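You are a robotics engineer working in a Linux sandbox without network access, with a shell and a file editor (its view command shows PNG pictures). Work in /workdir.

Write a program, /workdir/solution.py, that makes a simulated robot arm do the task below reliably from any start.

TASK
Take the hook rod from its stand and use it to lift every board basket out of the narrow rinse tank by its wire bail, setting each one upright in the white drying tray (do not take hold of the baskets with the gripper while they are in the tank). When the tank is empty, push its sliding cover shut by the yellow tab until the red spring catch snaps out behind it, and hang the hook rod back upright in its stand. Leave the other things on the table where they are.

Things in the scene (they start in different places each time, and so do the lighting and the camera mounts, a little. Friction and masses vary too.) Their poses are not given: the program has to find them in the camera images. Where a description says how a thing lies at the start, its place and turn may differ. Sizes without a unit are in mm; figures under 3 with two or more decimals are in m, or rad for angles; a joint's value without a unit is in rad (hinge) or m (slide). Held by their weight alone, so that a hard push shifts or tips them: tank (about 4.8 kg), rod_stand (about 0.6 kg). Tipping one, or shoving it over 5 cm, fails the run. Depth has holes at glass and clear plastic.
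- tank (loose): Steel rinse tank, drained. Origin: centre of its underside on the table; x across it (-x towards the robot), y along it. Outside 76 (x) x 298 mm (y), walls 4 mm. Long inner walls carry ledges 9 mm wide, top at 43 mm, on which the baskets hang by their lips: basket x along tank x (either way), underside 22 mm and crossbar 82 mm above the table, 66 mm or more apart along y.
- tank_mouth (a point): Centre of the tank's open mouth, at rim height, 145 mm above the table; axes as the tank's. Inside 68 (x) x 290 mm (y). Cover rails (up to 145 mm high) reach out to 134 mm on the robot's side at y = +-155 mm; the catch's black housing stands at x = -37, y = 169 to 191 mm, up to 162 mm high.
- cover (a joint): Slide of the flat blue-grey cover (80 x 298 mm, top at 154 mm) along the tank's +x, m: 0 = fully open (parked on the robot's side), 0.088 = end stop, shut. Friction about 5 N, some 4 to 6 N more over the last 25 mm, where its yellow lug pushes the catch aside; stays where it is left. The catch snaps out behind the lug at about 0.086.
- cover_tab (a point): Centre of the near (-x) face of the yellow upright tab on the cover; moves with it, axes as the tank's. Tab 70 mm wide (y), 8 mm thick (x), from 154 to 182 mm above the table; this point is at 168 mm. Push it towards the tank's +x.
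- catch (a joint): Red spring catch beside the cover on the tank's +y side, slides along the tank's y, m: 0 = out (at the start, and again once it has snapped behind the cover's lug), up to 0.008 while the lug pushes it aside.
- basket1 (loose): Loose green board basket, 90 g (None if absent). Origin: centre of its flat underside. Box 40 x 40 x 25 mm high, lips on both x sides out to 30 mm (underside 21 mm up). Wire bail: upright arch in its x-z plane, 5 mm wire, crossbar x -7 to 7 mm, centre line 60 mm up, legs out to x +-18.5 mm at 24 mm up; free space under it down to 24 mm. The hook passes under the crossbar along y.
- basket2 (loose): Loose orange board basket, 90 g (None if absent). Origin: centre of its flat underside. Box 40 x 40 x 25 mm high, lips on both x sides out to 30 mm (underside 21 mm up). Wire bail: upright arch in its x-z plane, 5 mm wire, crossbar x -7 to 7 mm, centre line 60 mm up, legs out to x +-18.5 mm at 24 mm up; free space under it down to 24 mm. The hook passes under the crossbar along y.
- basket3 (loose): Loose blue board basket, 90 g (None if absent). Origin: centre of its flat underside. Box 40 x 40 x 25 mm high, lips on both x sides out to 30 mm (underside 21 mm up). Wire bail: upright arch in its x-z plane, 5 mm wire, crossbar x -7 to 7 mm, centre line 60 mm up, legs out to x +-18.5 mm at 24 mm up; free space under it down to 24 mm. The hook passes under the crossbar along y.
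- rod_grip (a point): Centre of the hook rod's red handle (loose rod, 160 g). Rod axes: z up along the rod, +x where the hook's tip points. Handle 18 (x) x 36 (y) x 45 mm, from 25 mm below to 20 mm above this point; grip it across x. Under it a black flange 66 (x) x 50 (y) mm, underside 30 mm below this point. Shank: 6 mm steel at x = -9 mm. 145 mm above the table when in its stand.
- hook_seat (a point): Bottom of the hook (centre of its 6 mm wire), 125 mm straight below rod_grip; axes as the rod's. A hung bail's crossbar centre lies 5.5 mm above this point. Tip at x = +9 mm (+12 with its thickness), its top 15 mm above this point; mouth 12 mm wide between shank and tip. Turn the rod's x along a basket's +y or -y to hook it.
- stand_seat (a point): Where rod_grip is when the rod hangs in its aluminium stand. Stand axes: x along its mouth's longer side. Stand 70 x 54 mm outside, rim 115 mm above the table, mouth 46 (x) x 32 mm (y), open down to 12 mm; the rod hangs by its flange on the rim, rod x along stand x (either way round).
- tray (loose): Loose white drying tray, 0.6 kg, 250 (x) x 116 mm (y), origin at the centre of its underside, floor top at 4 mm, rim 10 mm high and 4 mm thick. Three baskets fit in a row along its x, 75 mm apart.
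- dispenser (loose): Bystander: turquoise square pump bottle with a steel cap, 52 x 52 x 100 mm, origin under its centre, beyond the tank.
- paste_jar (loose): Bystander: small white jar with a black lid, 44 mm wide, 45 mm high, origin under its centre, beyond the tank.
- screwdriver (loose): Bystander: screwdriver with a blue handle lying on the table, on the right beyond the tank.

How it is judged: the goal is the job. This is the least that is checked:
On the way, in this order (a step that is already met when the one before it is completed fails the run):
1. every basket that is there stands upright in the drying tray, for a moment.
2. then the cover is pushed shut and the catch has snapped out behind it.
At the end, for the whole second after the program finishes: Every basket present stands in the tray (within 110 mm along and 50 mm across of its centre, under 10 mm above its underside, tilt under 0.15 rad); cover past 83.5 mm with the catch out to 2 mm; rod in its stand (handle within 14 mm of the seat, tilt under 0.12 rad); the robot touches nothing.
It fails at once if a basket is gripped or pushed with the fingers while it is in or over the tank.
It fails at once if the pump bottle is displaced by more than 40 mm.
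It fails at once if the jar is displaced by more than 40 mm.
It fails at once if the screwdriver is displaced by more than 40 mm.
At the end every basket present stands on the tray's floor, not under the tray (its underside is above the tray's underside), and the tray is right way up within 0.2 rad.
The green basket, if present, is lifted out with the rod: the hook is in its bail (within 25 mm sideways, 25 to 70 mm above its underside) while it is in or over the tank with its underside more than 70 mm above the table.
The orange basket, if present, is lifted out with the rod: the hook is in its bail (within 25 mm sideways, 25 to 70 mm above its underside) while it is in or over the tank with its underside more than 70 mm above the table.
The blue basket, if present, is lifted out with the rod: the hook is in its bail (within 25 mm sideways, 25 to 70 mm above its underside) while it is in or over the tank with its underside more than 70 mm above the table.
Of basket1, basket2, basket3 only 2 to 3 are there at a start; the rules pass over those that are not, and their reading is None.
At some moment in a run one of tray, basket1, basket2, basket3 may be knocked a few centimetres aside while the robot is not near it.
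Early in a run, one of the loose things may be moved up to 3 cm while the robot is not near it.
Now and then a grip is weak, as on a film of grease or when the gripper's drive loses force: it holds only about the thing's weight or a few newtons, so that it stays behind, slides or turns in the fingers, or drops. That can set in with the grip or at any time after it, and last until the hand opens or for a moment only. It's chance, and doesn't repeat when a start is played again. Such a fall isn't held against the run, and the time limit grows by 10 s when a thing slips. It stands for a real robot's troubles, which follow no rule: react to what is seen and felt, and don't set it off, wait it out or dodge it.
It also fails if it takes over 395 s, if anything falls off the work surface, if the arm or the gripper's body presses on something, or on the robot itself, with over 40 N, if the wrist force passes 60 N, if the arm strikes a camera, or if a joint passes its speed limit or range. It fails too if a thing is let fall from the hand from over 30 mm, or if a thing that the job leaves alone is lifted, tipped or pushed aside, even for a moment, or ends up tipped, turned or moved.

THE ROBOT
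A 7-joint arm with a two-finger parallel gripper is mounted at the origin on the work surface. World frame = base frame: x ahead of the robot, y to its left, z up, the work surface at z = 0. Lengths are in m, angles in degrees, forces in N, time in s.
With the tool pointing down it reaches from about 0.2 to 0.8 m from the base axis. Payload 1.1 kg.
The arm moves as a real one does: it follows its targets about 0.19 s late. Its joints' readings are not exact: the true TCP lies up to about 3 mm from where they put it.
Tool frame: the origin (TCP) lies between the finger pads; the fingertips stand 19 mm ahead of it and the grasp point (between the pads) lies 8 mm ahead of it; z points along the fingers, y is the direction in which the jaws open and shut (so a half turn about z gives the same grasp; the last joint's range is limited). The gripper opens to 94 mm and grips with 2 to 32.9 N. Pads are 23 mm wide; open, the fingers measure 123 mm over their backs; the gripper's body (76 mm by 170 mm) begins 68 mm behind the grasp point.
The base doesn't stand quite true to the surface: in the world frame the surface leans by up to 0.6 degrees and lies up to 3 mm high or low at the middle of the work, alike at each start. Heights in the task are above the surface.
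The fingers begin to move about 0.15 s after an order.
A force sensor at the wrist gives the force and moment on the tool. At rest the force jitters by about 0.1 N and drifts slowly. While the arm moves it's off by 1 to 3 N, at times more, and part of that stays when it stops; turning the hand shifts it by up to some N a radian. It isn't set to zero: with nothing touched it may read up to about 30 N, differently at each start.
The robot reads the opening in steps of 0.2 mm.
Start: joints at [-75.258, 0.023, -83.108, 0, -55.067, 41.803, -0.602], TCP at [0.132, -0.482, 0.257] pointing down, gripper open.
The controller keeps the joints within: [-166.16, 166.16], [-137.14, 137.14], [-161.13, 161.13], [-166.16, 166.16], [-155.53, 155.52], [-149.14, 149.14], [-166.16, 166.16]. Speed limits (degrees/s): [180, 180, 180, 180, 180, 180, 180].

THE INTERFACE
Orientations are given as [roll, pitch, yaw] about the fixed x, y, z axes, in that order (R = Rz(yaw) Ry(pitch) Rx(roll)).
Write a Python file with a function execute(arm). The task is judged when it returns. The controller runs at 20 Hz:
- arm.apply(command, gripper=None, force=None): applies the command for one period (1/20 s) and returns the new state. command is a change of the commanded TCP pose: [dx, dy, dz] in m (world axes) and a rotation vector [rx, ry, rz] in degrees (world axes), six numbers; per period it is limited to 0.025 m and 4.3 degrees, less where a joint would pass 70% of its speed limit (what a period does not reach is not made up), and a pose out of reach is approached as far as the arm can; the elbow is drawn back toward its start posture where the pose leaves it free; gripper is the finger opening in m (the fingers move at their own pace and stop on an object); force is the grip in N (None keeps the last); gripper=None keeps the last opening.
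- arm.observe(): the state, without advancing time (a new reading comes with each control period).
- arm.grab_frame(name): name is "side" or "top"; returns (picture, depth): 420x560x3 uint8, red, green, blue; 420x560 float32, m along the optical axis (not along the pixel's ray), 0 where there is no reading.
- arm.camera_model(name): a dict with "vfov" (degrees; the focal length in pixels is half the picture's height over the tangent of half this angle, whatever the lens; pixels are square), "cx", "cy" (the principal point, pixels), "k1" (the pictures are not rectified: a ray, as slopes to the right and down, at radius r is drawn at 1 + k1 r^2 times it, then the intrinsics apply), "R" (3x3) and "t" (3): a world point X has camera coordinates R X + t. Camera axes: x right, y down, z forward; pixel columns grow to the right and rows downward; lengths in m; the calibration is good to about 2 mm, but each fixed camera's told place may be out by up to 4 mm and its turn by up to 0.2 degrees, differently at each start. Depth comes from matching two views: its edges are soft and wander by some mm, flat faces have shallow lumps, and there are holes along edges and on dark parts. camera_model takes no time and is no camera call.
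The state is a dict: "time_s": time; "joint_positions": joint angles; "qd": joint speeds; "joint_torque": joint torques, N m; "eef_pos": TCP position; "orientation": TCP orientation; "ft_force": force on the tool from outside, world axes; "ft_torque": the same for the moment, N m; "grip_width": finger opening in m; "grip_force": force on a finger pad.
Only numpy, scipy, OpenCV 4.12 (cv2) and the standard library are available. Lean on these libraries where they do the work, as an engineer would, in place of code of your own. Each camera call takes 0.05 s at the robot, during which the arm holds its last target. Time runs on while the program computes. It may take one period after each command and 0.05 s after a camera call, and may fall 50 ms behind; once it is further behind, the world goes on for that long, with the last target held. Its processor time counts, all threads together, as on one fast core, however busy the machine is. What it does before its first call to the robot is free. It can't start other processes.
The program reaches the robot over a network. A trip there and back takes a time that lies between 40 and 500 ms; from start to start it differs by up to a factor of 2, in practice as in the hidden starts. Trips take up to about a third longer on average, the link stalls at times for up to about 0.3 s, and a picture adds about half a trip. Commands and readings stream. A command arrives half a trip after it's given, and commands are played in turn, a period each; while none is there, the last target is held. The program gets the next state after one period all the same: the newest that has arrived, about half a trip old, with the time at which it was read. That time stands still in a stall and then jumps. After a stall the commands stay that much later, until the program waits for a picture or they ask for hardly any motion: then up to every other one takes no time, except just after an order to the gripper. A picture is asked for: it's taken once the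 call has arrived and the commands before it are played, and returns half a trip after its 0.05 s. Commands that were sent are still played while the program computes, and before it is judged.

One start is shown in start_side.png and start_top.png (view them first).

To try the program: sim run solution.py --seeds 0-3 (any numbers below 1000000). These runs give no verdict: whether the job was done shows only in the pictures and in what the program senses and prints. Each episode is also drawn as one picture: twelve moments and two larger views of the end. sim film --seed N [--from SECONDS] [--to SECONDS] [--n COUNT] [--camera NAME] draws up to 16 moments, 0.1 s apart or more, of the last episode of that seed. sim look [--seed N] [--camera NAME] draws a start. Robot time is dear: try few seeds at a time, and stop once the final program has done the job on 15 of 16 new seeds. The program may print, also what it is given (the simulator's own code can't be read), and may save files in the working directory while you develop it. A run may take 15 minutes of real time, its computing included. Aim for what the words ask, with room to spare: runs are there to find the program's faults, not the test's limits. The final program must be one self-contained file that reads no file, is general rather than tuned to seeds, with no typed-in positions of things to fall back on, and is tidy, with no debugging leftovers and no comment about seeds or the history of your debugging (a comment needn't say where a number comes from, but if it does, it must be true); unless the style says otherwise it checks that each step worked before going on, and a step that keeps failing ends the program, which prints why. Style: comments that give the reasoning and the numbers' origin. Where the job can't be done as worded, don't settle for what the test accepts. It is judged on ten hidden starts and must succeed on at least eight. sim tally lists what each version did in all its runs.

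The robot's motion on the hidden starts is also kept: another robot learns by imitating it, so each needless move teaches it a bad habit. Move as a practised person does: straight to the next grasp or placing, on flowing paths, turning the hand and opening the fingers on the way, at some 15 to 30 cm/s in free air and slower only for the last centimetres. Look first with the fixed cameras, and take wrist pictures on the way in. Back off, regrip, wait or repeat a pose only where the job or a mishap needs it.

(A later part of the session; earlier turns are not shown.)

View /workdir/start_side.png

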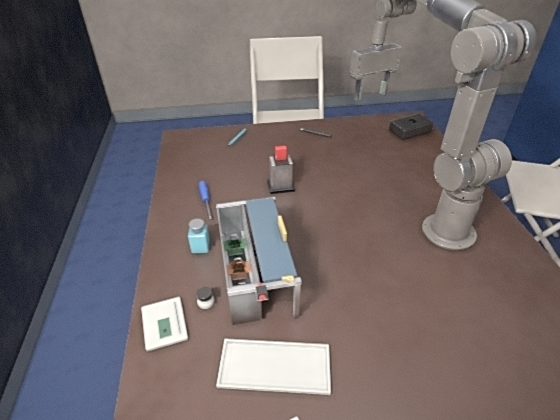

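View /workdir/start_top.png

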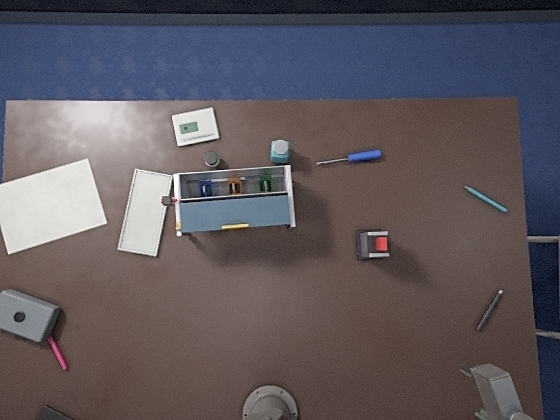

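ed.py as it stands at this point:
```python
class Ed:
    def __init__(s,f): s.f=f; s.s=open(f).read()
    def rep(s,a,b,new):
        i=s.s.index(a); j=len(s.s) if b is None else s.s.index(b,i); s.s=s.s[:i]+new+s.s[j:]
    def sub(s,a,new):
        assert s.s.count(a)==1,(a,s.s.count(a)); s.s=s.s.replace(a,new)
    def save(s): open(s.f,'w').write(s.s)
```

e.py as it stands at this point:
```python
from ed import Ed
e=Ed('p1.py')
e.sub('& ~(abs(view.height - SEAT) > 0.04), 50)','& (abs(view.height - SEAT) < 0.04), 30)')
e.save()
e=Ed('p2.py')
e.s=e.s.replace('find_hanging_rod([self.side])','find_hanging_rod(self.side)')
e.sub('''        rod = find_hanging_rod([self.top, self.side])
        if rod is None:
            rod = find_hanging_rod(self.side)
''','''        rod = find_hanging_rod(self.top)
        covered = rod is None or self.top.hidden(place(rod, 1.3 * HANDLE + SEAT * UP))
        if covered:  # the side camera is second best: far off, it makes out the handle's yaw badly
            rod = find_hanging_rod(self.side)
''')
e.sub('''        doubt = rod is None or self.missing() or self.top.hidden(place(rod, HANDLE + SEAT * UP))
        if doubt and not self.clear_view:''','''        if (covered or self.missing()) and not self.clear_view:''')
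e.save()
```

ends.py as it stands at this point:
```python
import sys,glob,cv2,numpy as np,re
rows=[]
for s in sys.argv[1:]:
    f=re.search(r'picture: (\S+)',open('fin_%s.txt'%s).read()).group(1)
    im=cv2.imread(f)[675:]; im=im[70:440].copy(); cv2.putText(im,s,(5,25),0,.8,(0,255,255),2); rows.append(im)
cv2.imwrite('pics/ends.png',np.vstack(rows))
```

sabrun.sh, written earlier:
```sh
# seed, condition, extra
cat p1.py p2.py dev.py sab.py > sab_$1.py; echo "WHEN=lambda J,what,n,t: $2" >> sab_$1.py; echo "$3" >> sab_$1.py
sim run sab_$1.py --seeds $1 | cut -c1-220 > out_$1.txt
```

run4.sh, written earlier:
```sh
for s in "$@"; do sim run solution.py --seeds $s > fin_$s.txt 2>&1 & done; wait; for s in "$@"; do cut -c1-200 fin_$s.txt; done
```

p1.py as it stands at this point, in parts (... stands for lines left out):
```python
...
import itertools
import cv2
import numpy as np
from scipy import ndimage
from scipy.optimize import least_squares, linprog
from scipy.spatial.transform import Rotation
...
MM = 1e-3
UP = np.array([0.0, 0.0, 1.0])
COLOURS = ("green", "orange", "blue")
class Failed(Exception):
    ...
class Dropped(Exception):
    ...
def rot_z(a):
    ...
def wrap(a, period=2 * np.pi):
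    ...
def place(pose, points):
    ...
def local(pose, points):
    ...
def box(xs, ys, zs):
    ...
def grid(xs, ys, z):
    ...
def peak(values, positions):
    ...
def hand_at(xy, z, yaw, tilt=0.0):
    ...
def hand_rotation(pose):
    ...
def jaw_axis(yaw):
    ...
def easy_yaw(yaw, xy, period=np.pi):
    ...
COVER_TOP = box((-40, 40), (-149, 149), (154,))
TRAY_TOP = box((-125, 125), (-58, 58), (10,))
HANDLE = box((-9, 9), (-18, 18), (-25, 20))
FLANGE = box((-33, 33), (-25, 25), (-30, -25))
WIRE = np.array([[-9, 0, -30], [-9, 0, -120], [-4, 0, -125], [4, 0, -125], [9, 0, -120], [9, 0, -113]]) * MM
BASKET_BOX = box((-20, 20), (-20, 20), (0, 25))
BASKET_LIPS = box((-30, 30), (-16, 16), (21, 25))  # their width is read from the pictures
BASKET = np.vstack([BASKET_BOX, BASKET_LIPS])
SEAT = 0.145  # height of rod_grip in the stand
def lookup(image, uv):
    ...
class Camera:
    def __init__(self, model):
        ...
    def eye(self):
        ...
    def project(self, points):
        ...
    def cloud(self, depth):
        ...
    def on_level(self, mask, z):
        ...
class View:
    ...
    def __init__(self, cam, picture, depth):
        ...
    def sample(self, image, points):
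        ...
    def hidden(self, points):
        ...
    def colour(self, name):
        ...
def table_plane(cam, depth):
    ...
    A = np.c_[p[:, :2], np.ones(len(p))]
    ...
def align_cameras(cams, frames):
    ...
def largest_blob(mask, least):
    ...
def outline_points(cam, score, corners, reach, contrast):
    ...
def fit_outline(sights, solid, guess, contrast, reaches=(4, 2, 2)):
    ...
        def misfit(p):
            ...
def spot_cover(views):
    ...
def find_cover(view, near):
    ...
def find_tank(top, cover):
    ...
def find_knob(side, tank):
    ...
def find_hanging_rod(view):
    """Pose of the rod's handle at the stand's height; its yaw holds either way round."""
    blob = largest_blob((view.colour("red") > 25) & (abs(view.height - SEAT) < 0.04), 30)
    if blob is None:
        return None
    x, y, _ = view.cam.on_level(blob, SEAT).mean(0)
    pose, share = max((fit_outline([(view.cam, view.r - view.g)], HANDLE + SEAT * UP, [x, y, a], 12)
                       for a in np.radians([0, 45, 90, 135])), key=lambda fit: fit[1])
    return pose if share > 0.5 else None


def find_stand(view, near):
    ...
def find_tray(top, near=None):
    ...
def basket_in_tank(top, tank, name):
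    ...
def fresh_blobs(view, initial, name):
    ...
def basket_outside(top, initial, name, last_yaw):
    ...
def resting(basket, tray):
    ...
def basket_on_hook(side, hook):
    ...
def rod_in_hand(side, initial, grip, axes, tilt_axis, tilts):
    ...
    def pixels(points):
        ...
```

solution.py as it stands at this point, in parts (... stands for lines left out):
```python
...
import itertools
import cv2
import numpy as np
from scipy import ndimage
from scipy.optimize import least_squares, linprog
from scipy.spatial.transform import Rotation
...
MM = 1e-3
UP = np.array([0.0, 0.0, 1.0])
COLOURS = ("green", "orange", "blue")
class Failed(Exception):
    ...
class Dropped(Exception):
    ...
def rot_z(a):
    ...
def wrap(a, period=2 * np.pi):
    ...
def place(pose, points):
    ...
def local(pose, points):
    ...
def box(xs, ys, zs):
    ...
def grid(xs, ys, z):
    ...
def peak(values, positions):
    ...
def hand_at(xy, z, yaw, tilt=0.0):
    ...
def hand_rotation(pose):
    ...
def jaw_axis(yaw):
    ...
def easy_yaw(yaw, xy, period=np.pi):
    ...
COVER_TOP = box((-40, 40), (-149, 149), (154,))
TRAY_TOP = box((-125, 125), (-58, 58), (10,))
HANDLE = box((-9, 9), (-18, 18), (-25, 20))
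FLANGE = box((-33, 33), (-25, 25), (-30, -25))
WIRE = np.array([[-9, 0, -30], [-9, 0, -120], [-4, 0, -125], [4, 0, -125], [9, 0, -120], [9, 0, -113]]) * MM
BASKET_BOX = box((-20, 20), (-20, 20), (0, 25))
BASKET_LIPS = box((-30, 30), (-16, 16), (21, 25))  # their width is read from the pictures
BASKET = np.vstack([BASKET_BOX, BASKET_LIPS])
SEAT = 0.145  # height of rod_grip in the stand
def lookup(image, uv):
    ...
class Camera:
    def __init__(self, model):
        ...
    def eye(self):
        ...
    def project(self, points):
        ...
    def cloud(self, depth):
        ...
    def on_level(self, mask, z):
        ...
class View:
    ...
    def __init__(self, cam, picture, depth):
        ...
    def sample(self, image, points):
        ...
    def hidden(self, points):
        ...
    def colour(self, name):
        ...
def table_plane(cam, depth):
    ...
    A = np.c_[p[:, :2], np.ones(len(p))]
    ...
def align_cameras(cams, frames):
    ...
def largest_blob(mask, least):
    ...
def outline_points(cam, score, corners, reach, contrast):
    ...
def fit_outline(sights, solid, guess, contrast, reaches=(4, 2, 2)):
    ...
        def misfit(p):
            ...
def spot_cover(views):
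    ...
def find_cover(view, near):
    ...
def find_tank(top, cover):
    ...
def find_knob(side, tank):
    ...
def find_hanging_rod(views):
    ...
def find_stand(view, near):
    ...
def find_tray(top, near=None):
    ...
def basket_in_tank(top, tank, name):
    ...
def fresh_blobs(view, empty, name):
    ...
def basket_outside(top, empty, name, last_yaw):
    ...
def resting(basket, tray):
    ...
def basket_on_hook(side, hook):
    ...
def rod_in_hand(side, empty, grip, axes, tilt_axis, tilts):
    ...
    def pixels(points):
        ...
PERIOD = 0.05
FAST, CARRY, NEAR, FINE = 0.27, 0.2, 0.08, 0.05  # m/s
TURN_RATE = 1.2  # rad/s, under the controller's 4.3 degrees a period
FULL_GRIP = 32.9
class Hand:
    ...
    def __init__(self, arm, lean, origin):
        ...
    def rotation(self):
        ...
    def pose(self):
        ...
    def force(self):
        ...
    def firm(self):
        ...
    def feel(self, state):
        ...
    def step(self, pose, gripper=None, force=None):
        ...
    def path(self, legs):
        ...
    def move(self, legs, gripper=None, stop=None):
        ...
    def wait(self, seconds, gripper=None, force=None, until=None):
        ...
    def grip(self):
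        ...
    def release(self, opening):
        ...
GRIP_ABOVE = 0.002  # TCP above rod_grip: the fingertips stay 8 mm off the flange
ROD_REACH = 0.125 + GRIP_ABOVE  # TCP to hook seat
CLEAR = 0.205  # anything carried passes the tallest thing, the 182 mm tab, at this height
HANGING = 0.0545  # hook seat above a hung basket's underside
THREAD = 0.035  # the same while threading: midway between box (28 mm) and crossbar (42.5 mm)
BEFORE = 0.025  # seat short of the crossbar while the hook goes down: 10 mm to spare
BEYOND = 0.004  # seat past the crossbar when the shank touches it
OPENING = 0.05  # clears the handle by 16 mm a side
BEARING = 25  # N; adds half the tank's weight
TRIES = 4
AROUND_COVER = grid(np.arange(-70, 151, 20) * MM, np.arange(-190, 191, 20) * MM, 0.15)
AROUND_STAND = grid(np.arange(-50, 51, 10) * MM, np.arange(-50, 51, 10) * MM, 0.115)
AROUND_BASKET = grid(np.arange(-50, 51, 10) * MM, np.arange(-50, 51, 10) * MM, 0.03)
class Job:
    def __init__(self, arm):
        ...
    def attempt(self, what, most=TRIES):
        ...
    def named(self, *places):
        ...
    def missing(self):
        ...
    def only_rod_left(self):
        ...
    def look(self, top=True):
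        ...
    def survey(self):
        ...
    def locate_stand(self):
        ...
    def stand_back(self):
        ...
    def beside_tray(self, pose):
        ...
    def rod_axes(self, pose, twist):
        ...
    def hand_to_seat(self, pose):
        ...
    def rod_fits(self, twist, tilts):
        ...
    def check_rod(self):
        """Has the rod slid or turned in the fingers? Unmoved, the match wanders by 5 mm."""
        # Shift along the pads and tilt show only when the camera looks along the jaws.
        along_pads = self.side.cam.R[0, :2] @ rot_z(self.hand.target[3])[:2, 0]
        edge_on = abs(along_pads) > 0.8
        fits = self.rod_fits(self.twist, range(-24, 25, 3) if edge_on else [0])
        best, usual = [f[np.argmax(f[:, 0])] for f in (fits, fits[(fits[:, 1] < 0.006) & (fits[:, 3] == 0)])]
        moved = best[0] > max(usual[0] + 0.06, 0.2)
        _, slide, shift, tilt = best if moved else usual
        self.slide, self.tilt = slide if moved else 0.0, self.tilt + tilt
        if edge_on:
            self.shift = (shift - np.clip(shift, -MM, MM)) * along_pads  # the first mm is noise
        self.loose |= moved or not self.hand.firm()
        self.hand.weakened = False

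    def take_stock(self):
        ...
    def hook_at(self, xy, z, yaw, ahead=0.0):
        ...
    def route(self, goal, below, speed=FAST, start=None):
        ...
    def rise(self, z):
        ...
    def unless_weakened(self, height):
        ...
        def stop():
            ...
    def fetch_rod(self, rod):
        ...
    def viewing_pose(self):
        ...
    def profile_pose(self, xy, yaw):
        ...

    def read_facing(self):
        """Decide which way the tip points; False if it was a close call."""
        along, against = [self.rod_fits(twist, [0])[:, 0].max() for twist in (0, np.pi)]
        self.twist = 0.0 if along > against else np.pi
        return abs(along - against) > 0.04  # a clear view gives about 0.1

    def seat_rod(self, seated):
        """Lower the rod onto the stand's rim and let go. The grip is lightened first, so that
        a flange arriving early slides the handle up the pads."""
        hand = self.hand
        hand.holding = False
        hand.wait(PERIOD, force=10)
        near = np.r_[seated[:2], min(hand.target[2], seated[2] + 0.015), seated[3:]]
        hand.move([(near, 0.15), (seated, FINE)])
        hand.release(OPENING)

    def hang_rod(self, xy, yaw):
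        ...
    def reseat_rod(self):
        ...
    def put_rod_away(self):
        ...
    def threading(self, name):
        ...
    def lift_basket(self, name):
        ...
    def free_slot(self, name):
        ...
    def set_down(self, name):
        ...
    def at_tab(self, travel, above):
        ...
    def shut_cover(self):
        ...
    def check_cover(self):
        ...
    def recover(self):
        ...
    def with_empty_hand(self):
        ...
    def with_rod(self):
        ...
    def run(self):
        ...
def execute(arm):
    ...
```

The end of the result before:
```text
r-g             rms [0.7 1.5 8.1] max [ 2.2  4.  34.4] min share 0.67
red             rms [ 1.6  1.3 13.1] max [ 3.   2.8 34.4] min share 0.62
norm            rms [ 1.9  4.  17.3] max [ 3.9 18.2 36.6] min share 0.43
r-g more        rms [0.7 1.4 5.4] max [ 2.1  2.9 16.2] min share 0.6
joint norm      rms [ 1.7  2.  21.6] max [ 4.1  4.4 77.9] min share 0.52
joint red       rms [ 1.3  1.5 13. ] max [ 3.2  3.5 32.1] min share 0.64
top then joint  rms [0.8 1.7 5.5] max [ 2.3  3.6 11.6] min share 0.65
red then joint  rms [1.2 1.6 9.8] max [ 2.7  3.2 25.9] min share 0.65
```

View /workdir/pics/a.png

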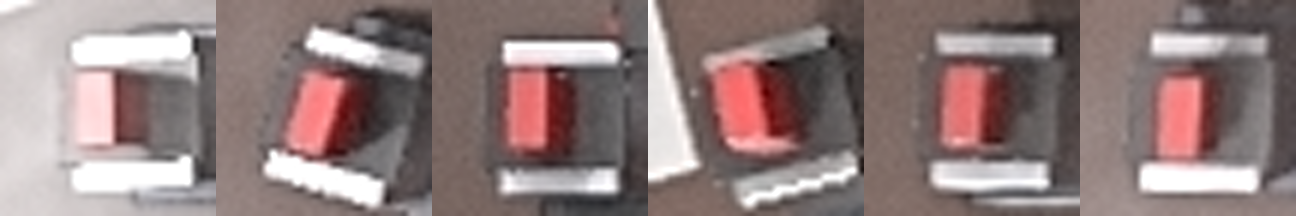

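```bash
cd /workdir; cat > e.py <<'E'
from ed import Ed
e=Ed('p1.py')
e.sub('''    pose, share = max((fit_outline([(view.cam, view.r - view.g)], HANDLE + SEAT * UP, [x, y, a], 12)
''','''    pose, share = max((fit_outline([(view.cam, view.r - view.g)], HANDLE + SEAT * UP, [x, y, a], 12, (4, 2, 2, 2, 2))
''')
e.save()
E
python3 e.py; cat p1.py p2.py > solution.py; awk 'length>120' solution.py; sed -n '/def fetch_rod/,/def viewing_pose/p;/def survey/,/def locate_stand/p;/def with_empty_hand/,/def with_rod/p' solution.py; sh run4.sh 503 600 601 602; python3 ends.py 503 600 601 602
```

View /workdir/pics/ends.png

```text
    def survey(self):
        """Bring the poses up to date; what the arm hides keeps its last pose."""
        if not self.pushed:
            self.follow_tank()
            if (knob := find_knob(self.side, self.tank)) is not None:
                self.knobs.append(knob)
        tray = find_tray(self.top, self.tray)
        if tray is not None:
            self.tray = tray
        if self.hand.holding:
            self.locate_stand()
        seat = self.hand.pose()[:3] + self.hand_to_seat(self.hand.target)
        hung = basket_on_hook(self.side, seat) if self.hand.holding else None
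        for name, (where, pose) in self.baskets.items():
            if name == hung:
                where = "hook"
            elif not self.pushed and (seen := basket_in_tank(self.top, self.tank, name)) is not None:
                where, pose = "tank", seen
            elif (seen := basket_outside(self.top, self.first_top, name, pose[2])) is not None:
                pose, upright = seen
                # Within the rim's inner faces, give or take the fit's 3 mm and 0.1 rad.
                inside = any(np.all(abs(local(self.tray, place(pose + [0, 0, a], BASKET_BOX))) < [0.124, 0.057])
                             for a in (-0.1, 0, 0.1))
                where = "toppled" if not upright else "tray" if inside else "table"
            elif where != "tank" or not self.top.hidden(place(pose, AROUND_BASKET)):
                where = "unseen"
            self.baskets[name] = (where, pose)

    def follow_tank(self):
        """If the tank has been moved, its cover shows it, and the baskets have gone along."""
        near = None if self.top.hidden(place(self.cover, AROUND_COVER)) else spot_cover([self.top])
        cover = None if near is None else find_cover(self.top, near)
        if cover is not None and abs(place(cover, COVER_TOP) - place(self.cover, COVER_TOP)).max() > 0.005:
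            def along(pose):
                return np.r_[place(cover, np.r_[local(self.cover, pose), 0])[:2], cover[2]]

            self.baskets.update({name: ("tank", along(self.baskets[name][1])) for name in self.named("tank")})
            self.tank, self.cover = along(self.tank), cover

    def locate_stand(self):
    def fetch_rod(self, rod):
        """Draw the rod from its stand. If the grip is felt to weaken while the hook is still
        in there, put it back and grip afresh."""
        self.attempt("take the rod", 8)
        hand = self.hand
        yaw = easy_yaw(rod[2] + np.pi / 2, rod)
        first_time = self.grasp is None
        self.grasp = hand_at(rod, SEAT + GRIP_ABOVE, yaw)
        legs = [(hand_at(rod, 0.24, yaw), CARRY)]
        if np.linalg.norm(hand.target[:2] - rod[:2]) > 0.05:
            legs = self.rise(0.25) + [(hand_at(rod, 0.27, yaw), FAST)] + legs
        if first_time:
            hand.move(legs, OPENING)
            legs = []
            if self.rod_has_moved():
                self.stand_back()
                return
        hand.move(legs + [(hand_at(rod, 0.175, yaw), CARRY), (self.grasp, NEAR)], OPENING)
        self.slide = self.shift = self.tilt = 0.0
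        self.loose = self.suspect = False

        shown = self.viewing_pose()
        if self.facing is None:
            shown = self.profile_pose(shown, yaw)
        else:
            self.twist = 0.0 if np.cos(self.facing - yaw) > 0 else np.pi
        lift = [(hand_at(rod, 0.16, yaw), FINE), (hand_at(rod, 0.29, yaw), CARRY), (shown, FAST)]
        hand.grip()
        while not hand.move(lift, stop=lambda: hand.weakened and hand.target[2] < 0.26):
            self.attempt("take the rod", 8)
            self.seat_rod(self.grasp)
            hand.grip()

        self.look()
        self.clear_view = False
        if self.facing is None and not self.read_facing():  # against the plain blue cover the wire shows best
            hand.move([(self.profile_pose(place(self.tank, [-0.085, 0.08, 0]), hand.target[3]), FAST)])
            self.look(top=False)
            self.read_facing()
        self.check_rod()
        self.survey()
        if self.facing is None and abs(wrap(yaw - self.tank[2], np.pi)) > np.pi / 4:
            # Gripped a quarter turn from how it is used, the cameras' error does not
            # drop out, and only a look along the jaws shows how far.
            self.inspect_rod()

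    def rod_has_moved(self):
        """Early on, the stand may be moved while the arm is on its way. One camera alone
        can be 10 mm out along its line of sight, so it is compared with itself."""
        before = find_hanging_rod(self.side)
        self.look(top=False)
        now = find_hanging_rod(self.side)
        return before is not None and now is not None and np.linalg.norm((now - before)[:2]) > 0.008

    def inspect_rod(self):
        """Measure afresh how the rod sits in the fingers."""
        below = ROD_REACH + self.slide
        self.slide = self.tilt = 0.0
        self.hand.move(self.route(self.viewing_pose(), below))
        self.take_stock()

    def viewing_pose(self):
    def with_empty_hand(self):
        """Fetch the rod, unless all is done: then return True."""
        rod = find_hanging_rod(self.top)
        covered = rod is None or self.top.hidden(place(rod, 1.3 * HANDLE + SEAT * UP))
        if covered:  # the side camera is second best: far off, it makes out the handle's yaw badly
            rod = find_hanging_rod(self.side)
        if rod is not None and self.only_rod_left() and self.stand is not None:
            if np.linalg.norm(rod[:2] - self.stand[:2]) < 0.011:  # 14 mm are allowed, less the fits' error
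                return True
        if (covered or self.missing()) and not self.clear_view:
            self.stand_back()
        elif rod is None:
            raise Failed("the rod is neither in the hand nor upright in its stand")
        elif self.missing():
            raise Failed(f"the {self.missing()[0]} basket has fallen over or is lost")
        else:
            self.fetch_rod(rod)
        return False

    def with_rod(self):
seed 503: ran (62.04 s, 1.32 s of it while the program computed)
  peaks (forces smoothed over 0.04 s; joint_speed as a share of its limit): {'wrist_N': 32.42, 'joint_speed': 0.52}
  printed:
      0.9 s: take the rod
      9.1 s: hook the orange basket
     16.4 s: set the orange basket down
     20.8 s: hook the green basket
     27.5 s: set the green basket down
     32.2 s: hook the blue basket
     39.6 s: set the blue basket down
     45.1 s: shut the cover
     54.3 s: hang the rod
    Done: baskets in the tray, cover latched, rod in its stand.
seed 503 drawn, picture: /workdir/pics/film_101_503.png
1 run
seed 600: ran (57.08 s, 1.07 s of it while the program computed)
  peaks (forces smoothed over 0.04 s; joint_speed as a share of its limit): {'wrist_N': 30.52, 'joint_speed': 0.51}
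  printed:
      1.2 s: take the rod
     12.3 s: hook the blue basket
     20.3 s: set the blue basket down
     25.0 s: hook the green basket
     33.6 s: set the green basket down
     39.3 s: shut the cover
     48.9 s: hang the rod
    Done: baskets in the tray, cover latched, rod in its stand.
seed 600 drawn, picture: /workdir/pics/film_100_600.png
1 run
seed 601: ran (50.23 s, 1.08 s of it while the program computed)
  peaks (forces smoothed over 0.04 s; joint_speed as a share of its limit): {'wrist_N': 30.5, 'joint_speed': 0.52}
  printed:
      0.9 s: take the rod
      8.5 s: hook the green basket
     16.2 s: set the green basket down
     20.8 s: hook the blue basket
     27.7 s: set the blue basket down
     33.3 s: shut the cover
     42.5 s: hang the rod
    Done: baskets in the tray, cover latched, rod in its stand.
seed 601 drawn, picture: /workdir/pics/film_103_601.png
1 run
seed 602: ran (66.18 s, 1.2 s of it while the program computed)
  peaks (forces smoothed over 0.04 s; joint_speed as a share of its limit): {'wrist_N': 32.65, 'joint_speed': 0.47}
  printed:
      1.0 s: take the rod
      8.8 s: hook the blue basket
     17.2 s: set the blue basket down
     22.3 s: hook the green basket
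     29.7 s: set the green basket down
     34.7 s: hook the orange basket
     42.8 s: set the orange basket down
     49.0 s: shut the cover
     58.4 s: hang the rod
    Done: baskets in the tray, cover latched, rod in its stand.
seed 602 drawn, picture: /workdir/pics/film_102_602.png
1 run
```

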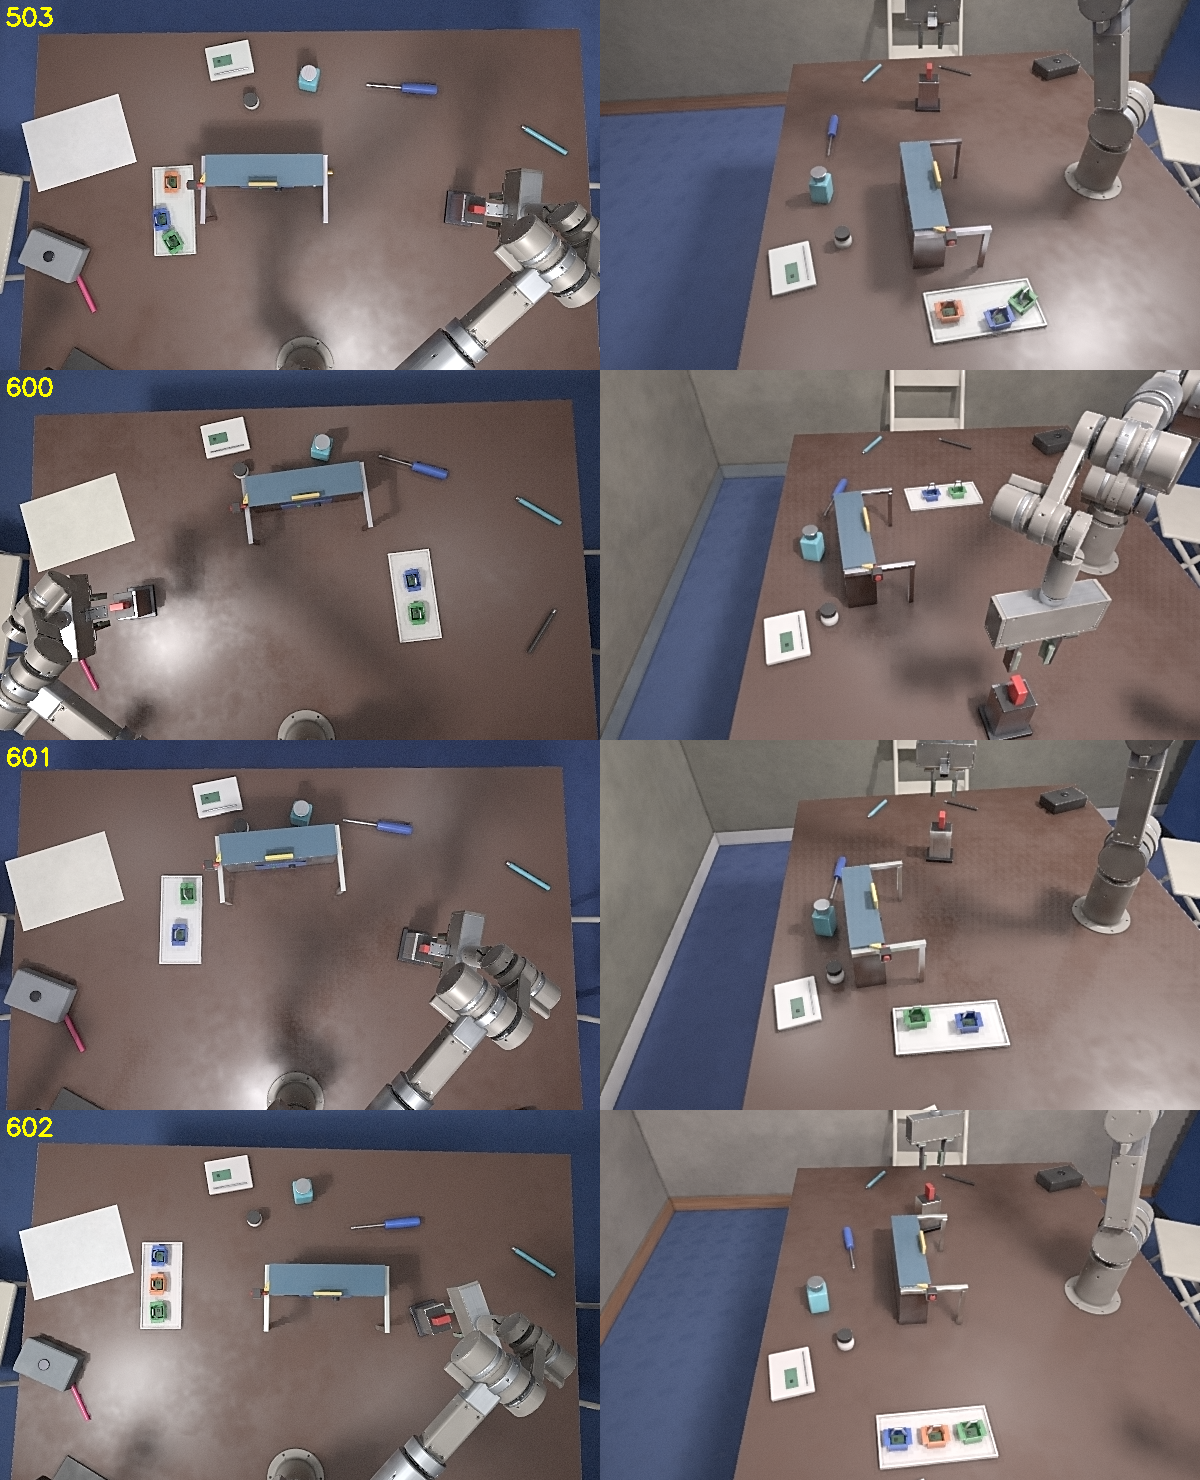

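```bash
cd /workdir; sh run4.sh 603 604 605 606 | grep -v "drawn\|1 run\|printed"; python3 ends.py 603 604 605 606
```

View /workdir/pics/ends.png

```text
seed 603: ran (52.72 s, 0.97 s of it while the program computed)
  peaks (forces smoothed over 0.04 s; joint_speed as a share of its limit): {'wrist_N': 30.51, 'joint_speed': 0.41}
      0.9 s: take the rod
     11.9 s: hook the blue basket
     18.9 s: set the blue basket down
     23.5 s: hook the orange basket
     30.4 s: set the orange basket down
     35.5 s: shut the cover
     44.7 s: hang the rod
    Done: baskets in the tray, cover latched, rod in its stand.
seed 604: ran (73.42 s, 1.38 s of it while the program computed)
  peaks (forces smoothed over 0.04 s; joint_speed as a share of its limit): {'wrist_N': 33.98, 'joint_speed': 0.39}
      1.2 s: take the rod
     11.8 s: hook the blue basket
     19.7 s: set the blue basket down
     24.7 s: hook the green basket
     32.1 s: set the green basket down
     37.1 s: hook the orange basket
     45.2 s: set the orange basket down
     51.0 s: check the rod for a slip
     54.4 s: shut the cover
     64.8 s: hang the rod
    Done: baskets in the tray, cover latched, rod in its stand.
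seed 605: ran (50.0 s, 0.95 s of it while the program computed)
  peaks (forces smoothed over 0.04 s; joint_speed as a share of its limit): {'wrist_N': 31.87, 'joint_speed': 0.49}
      0.8 s: take the rod
      8.5 s: hook the green basket
     16.3 s: set the green basket down
     20.6 s: hook the orange basket
     28.0 s: set the orange basket down
     33.4 s: shut the cover
     42.4 s: hang the rod
    Done: baskets in the tray, cover latched, rod in its stand.
seed 606: ran (52.35 s, 0.98 s of it while the program computed)
  peaks (forces smoothed over 0.04 s; joint_speed as a share of its limit): {'wrist_N': 32.61, 'joint_speed': 0.47}
      0.9 s: take the rod
      9.4 s: hook the green basket
     17.0 s: set the green basket down
     21.6 s: hook the orange basket
     29.5 s: set the orange basket down
     35.1 s: shut the cover
     44.5 s: hang the rod
    Done: baskets in the tray, cover latched, rod in its stand.
```

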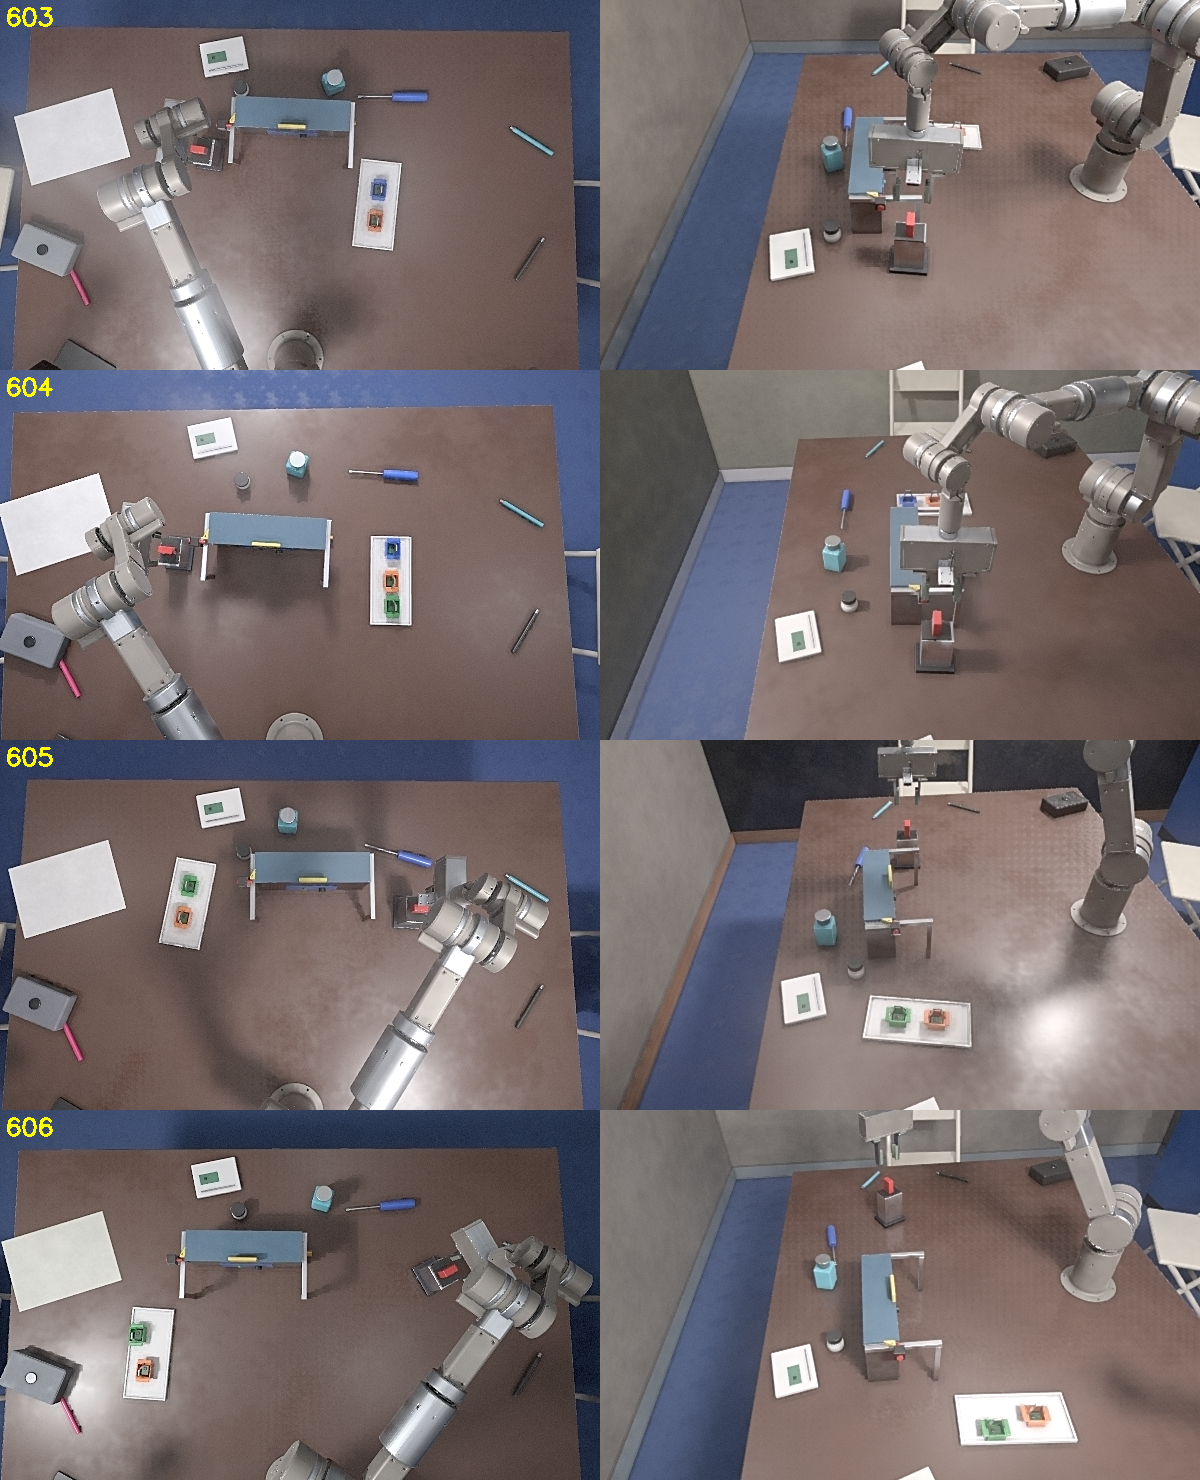

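```bash
cd /workdir; sh run4.sh 607 608 609 610 | grep -v "drawn\|1 run\|printed"; python3 ends.py 607 608 609 610
```

View /workdir/pics/ends.png

```text
seed 607: ran (52.15 s, 0.97 s of it while the program computed)
  peaks (forces smoothed over 0.04 s; joint_speed as a share of its limit): {'wrist_N': 32.68, 'joint_speed': 0.41}
      0.9 s: take the rod
      9.4 s: hook the blue basket
     17.4 s: set the blue basket down
     22.0 s: hook the orange basket
     29.6 s: set the orange basket down
     35.2 s: shut the cover
     44.4 s: hang the rod
    Done: baskets in the tray, cover latched, rod in its stand.
seed 608: ran (65.35 s, 1.49 s of it while the program computed)
  peaks (forces smoothed over 0.04 s; joint_speed as a share of its limit): {'wrist_N': 31.13, 'joint_speed': 0.48}
      0.9 s: take the rod
      8.9 s: hook the blue basket
     17.1 s: set the blue basket down
     21.9 s: hook the orange basket
     29.3 s: set the orange basket down
     34.1 s: hook the green basket
     42.3 s: set the green basket down
     48.0 s: shut the cover
     57.6 s: hang the rod
    Done: baskets in the tray, cover latched, rod in its stand.
seed 609: stopped at 65.22 s: the force at the wrist passed 60 N (65.22 s, 1.38 s of it while the program computed)
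  peaks (forces smoothed over 0.04 s; joint_speed as a share of its limit): {'wrist_N': 61.3, 'joint_speed': 0.42}
      1.1 s: take the rod
     12.1 s: hook the orange basket
     20.4 s: set the orange basket down
     25.1 s: hook the green basket
     32.9 s: set the green basket down
     38.0 s: hook the blue basket
     46.5 s: set the blue basket down
     52.3 s: shut the cover
     61.7 s: hang the rod
seed 610: ran (57.53 s, 1.12 s of it while the program computed)
  peaks (forces smoothed over 0.04 s; joint_speed as a share of its limit): {'wrist_N': 36.36, 'joint_speed': 0.48}
      0.9 s: take the rod
      8.5 s: hook the blue basket
     16.8 s: set the blue basket down
     21.7 s: hook the green basket
     29.9 s: set the green basket down
     35.8 s: shut the cover
     45.3 s: hang the rod
    Done: baskets in the tray, cover latched, rod in its stand.
```

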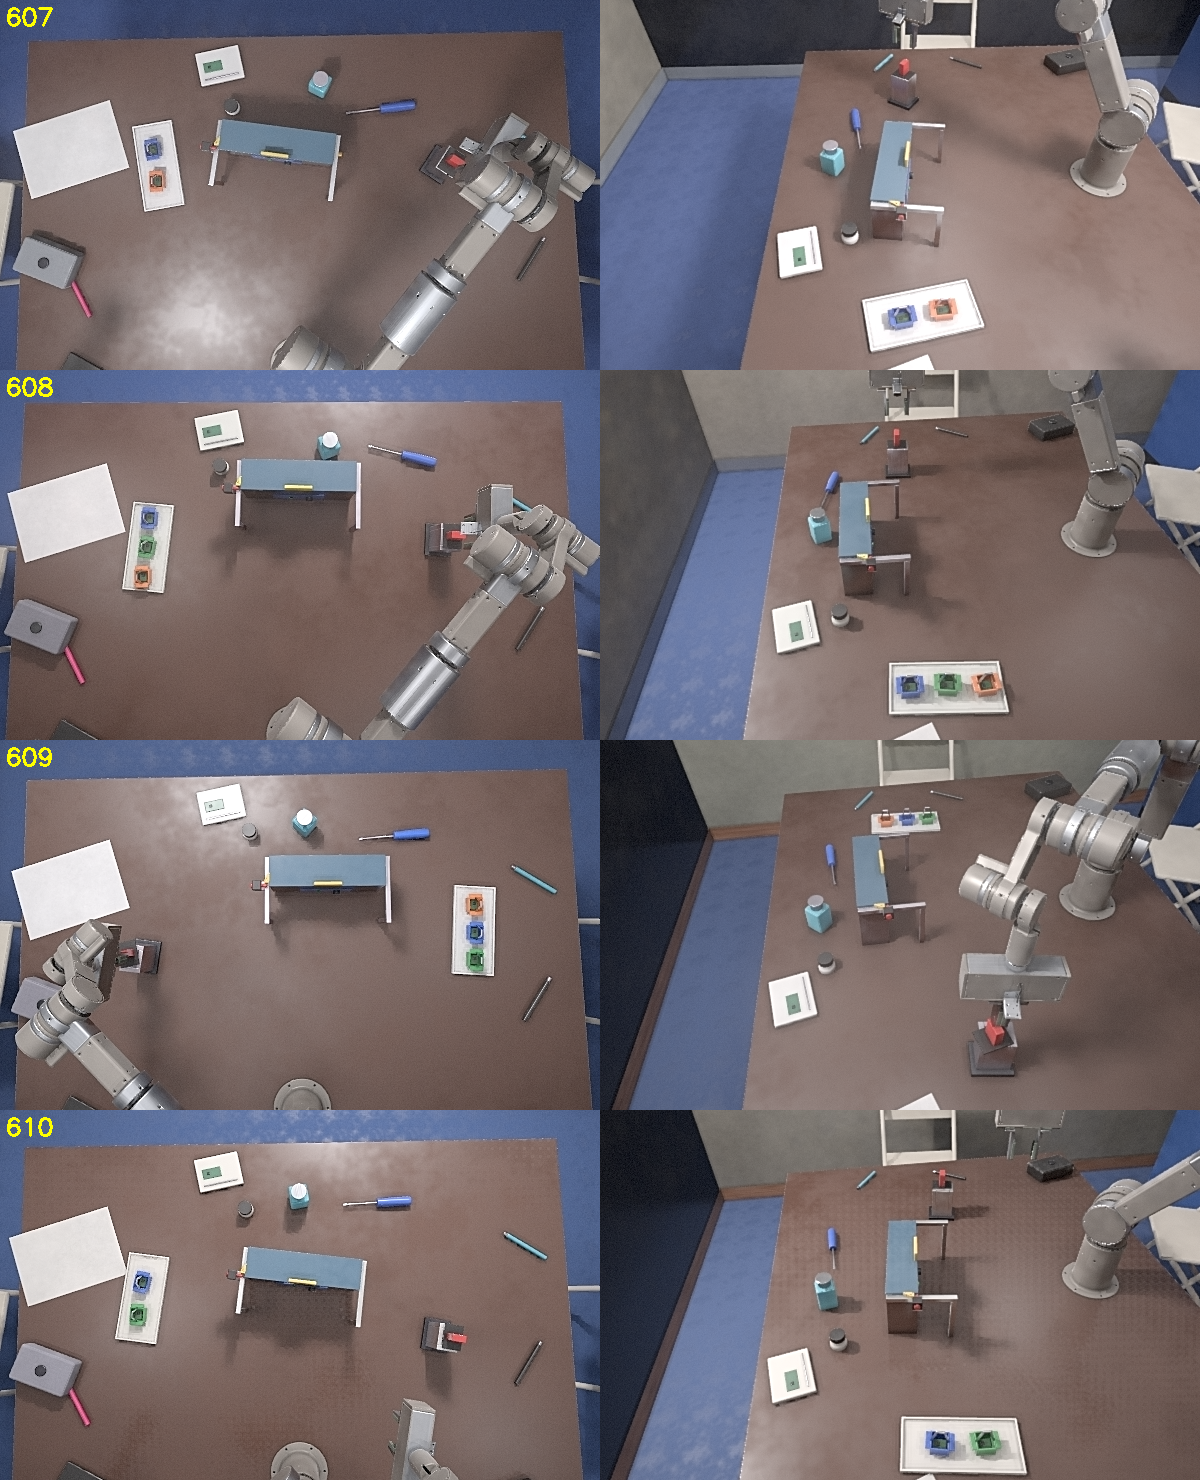

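```bash
cd /workdir; f=$(sim film --seed 609 --from 61.6 --to 65.2 --n 4 --camera side | awk '{print $2}'); g=$(sim film --seed 609 --from 64.3 --to 65.2 --n 4 --camera side | awk '{print $2}'); h=$(sim film --seed 609 --from 64.3 --to 65.2 --n 4 --camera top | awk '{print $2}'); python3 - <<E
import cv2,numpy as np
def tiles(f,x,y,w=120,h=150):
    a=cv2.imread(f); return np.hstack([cv2.resize(a[j*450+y-h//2:j*450+y+h//2,i*600+x-w//2:i*600+x+w//2],None,fx=3,fy=3,interpolation=cv2.INTER_CUBIC) for j in (0,1) for i in (0,1)])
cv2.imwrite('pics/a.png',np.vstack([tiles('$f',380,270),tiles('$g',400,340),tiles('$h',125,290,120,80)]))
E
```

View /workdir/pics/a.png

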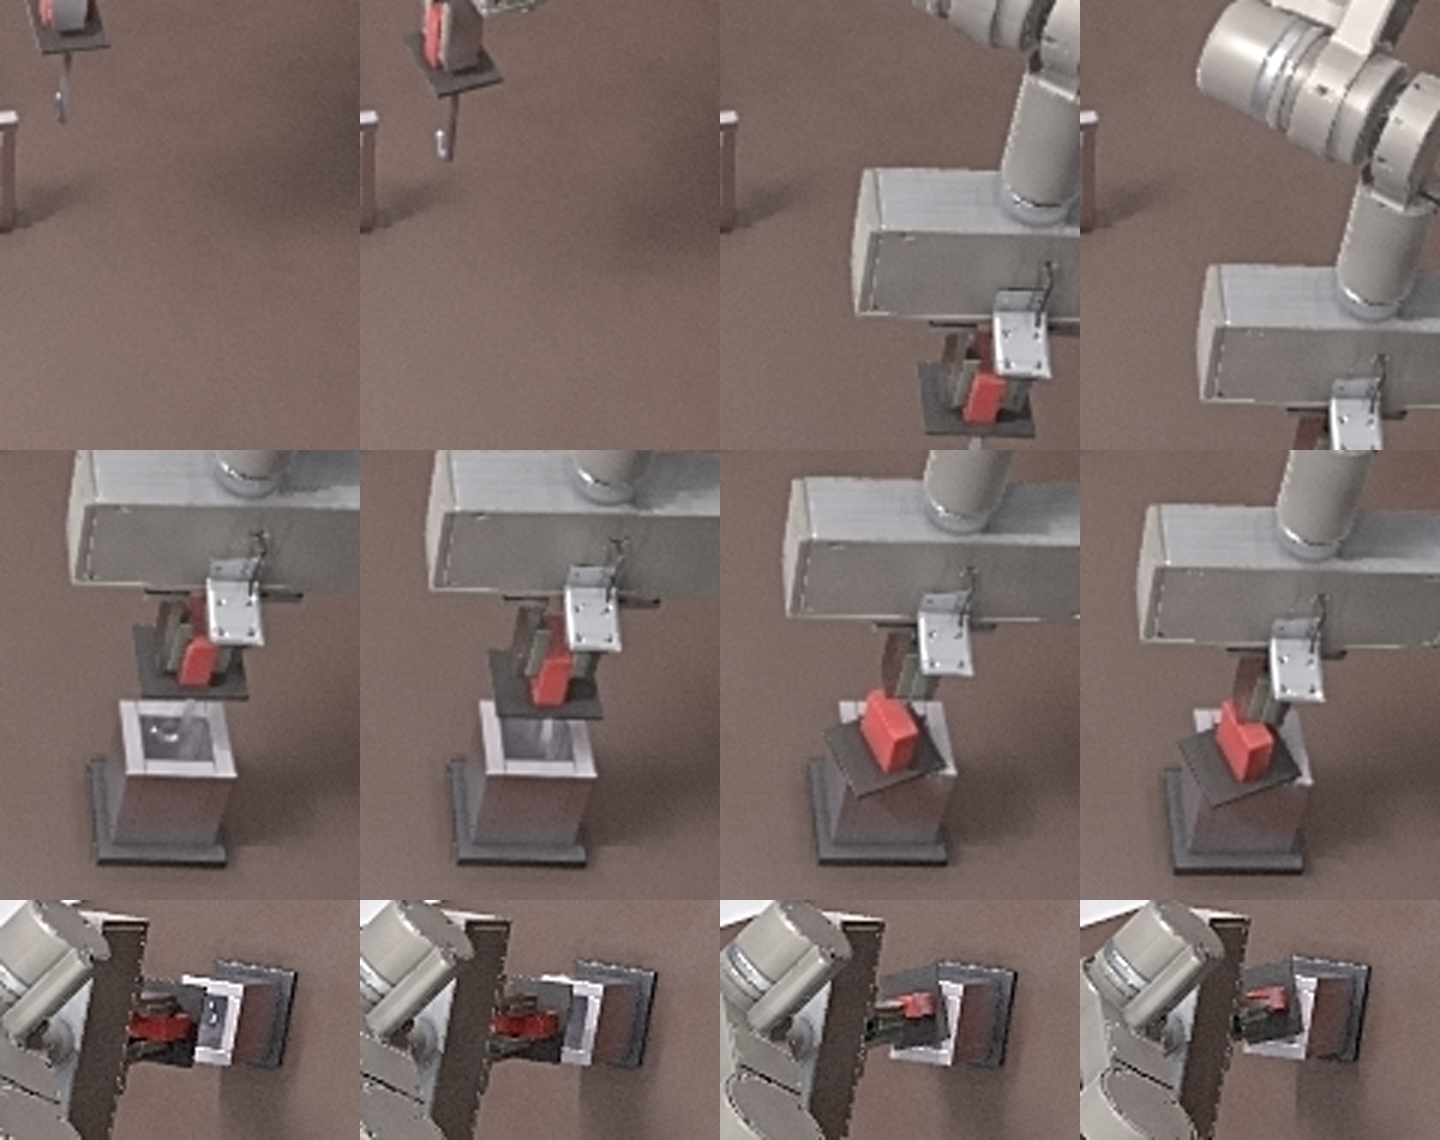

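```bash
cd /workdir; cp solution.py v29.py; cat > e.py <<'E'
from ed import Ed
e=Ed('p2.py')
e.rep('    def seat_rod','        self.facing = None if self.misses','''    def seat_rod(self, approach, seated):
        """Lower the rod onto the stand's rim and let go."""
        hand = self.hand
        if approach or hand.target[2] > seated[2] + 0.015:
            approach = approach + [(seated + [0, 0, 0.015, 0, 0], 0.15)]
        hand.move(approach + [(seated, FINE)])
        hand.release(OPENING)

    def hang_rod(self, xy, yaw):
        over = self.route(self.hook_at(xy, 0.135, yaw), ROD_REACH + self.slide)
        inside = [(self.hook_at(xy, 0.10, yaw), NEAR)]  # past the rim, at 0.115
        self.seat_rod(over + inside, self.hook_at(xy, SEAT - 0.125 + 0.002, yaw))
''')
e.sub('''            self.seat_rod(self.grasp)
''','''            # The rod may have slid: a light grip lets the rim push it back up the pads. From higher
            # up it may have slid right out, and that must be known before the fingers go down.
            hand.wait(0.8 if hand.target[2] > self.grasp[2] + 0.02 else PERIOD, force=10)
            self.seat_rod([], self.grasp)
''')
e.sub('''        moved = best[0] > max(usual[0] + 0.06, 0.2)
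''','''        bare = np.linalg.norm(self.hand.target[:2] - self.viewing_pose()[:2]) < 0.01
        margin = 0.06 if bare or self.hand.weakened else 0.12  # clutter behind the wire can fake a match
        moved = best[0] > max(usual[0] + margin, 0.2)
''')
e.sub('''        bare = np.linalg.norm(self.hand.target[:2] - self.viewing_pose()[:2]) < 0.01
        self.suspect =''','''        self.suspect =''')
e.save()
E
python3 e.py; cat p1.py p2.py > solution.py; awk 'length>120' solution.py
sh sabrun.sh 609 "'take' in what and J.hand.target[2]>0.17" "SAB_OPEN=0.022;SAB_TIME=0.35;SAB_FORCE=32.9;exec(open('nob.py').read())"; cut -c1-130 out_609.txt
```

```text
seed 609: ran (37.94 s, 0.69 s of it while the program computed)
  peaks (forces smoothed over 0.04 s; joint_speed as a share of its limit): {'wrist_N': 32.68, 'joint_speed': 0.36}
  printed:
      1.1 s: take the rod
    !! firm 8.28
    !! sabotage 8.8417
    !! WEAK 9.45 0.0 [0.419 0.428 0.154 3.104 0.008]
      9.9 s: the rod has slipped out
        survey [635.6 -76.2  -0.5] [ 437.1 -475.5   -4.8] {}
        stand_back
     13.1 s: take the rod
    !! firm 16.62
        read_facing 3.141592653589793 True
        check_rod [0. 0. 0.] False False
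        survey [635.6 -76.2  -0.5] [ 437.1 -475.5   -4.8] {}
     20.5 s: shut the cover
        check_rod [0. 0. 0.] False False
        survey [635.6 -76.2  -0.5] [ 479.8 -494.    -4.8] {}
        check_cover [0.5 0. ] [635.5 -76.2  -0.5] True
     30.4 s: hang the rod
        survey [635.5 -76.2  -0.5] [ 479.8 -494.    -4.8] {}
        in stand [2.4 0.2]
    Done: baskets in the tray, cover latched, rod in its stand.
    saved 5306
seed 609 drawn, picture: /workdir/pics/film_112_609.png
1 run
```

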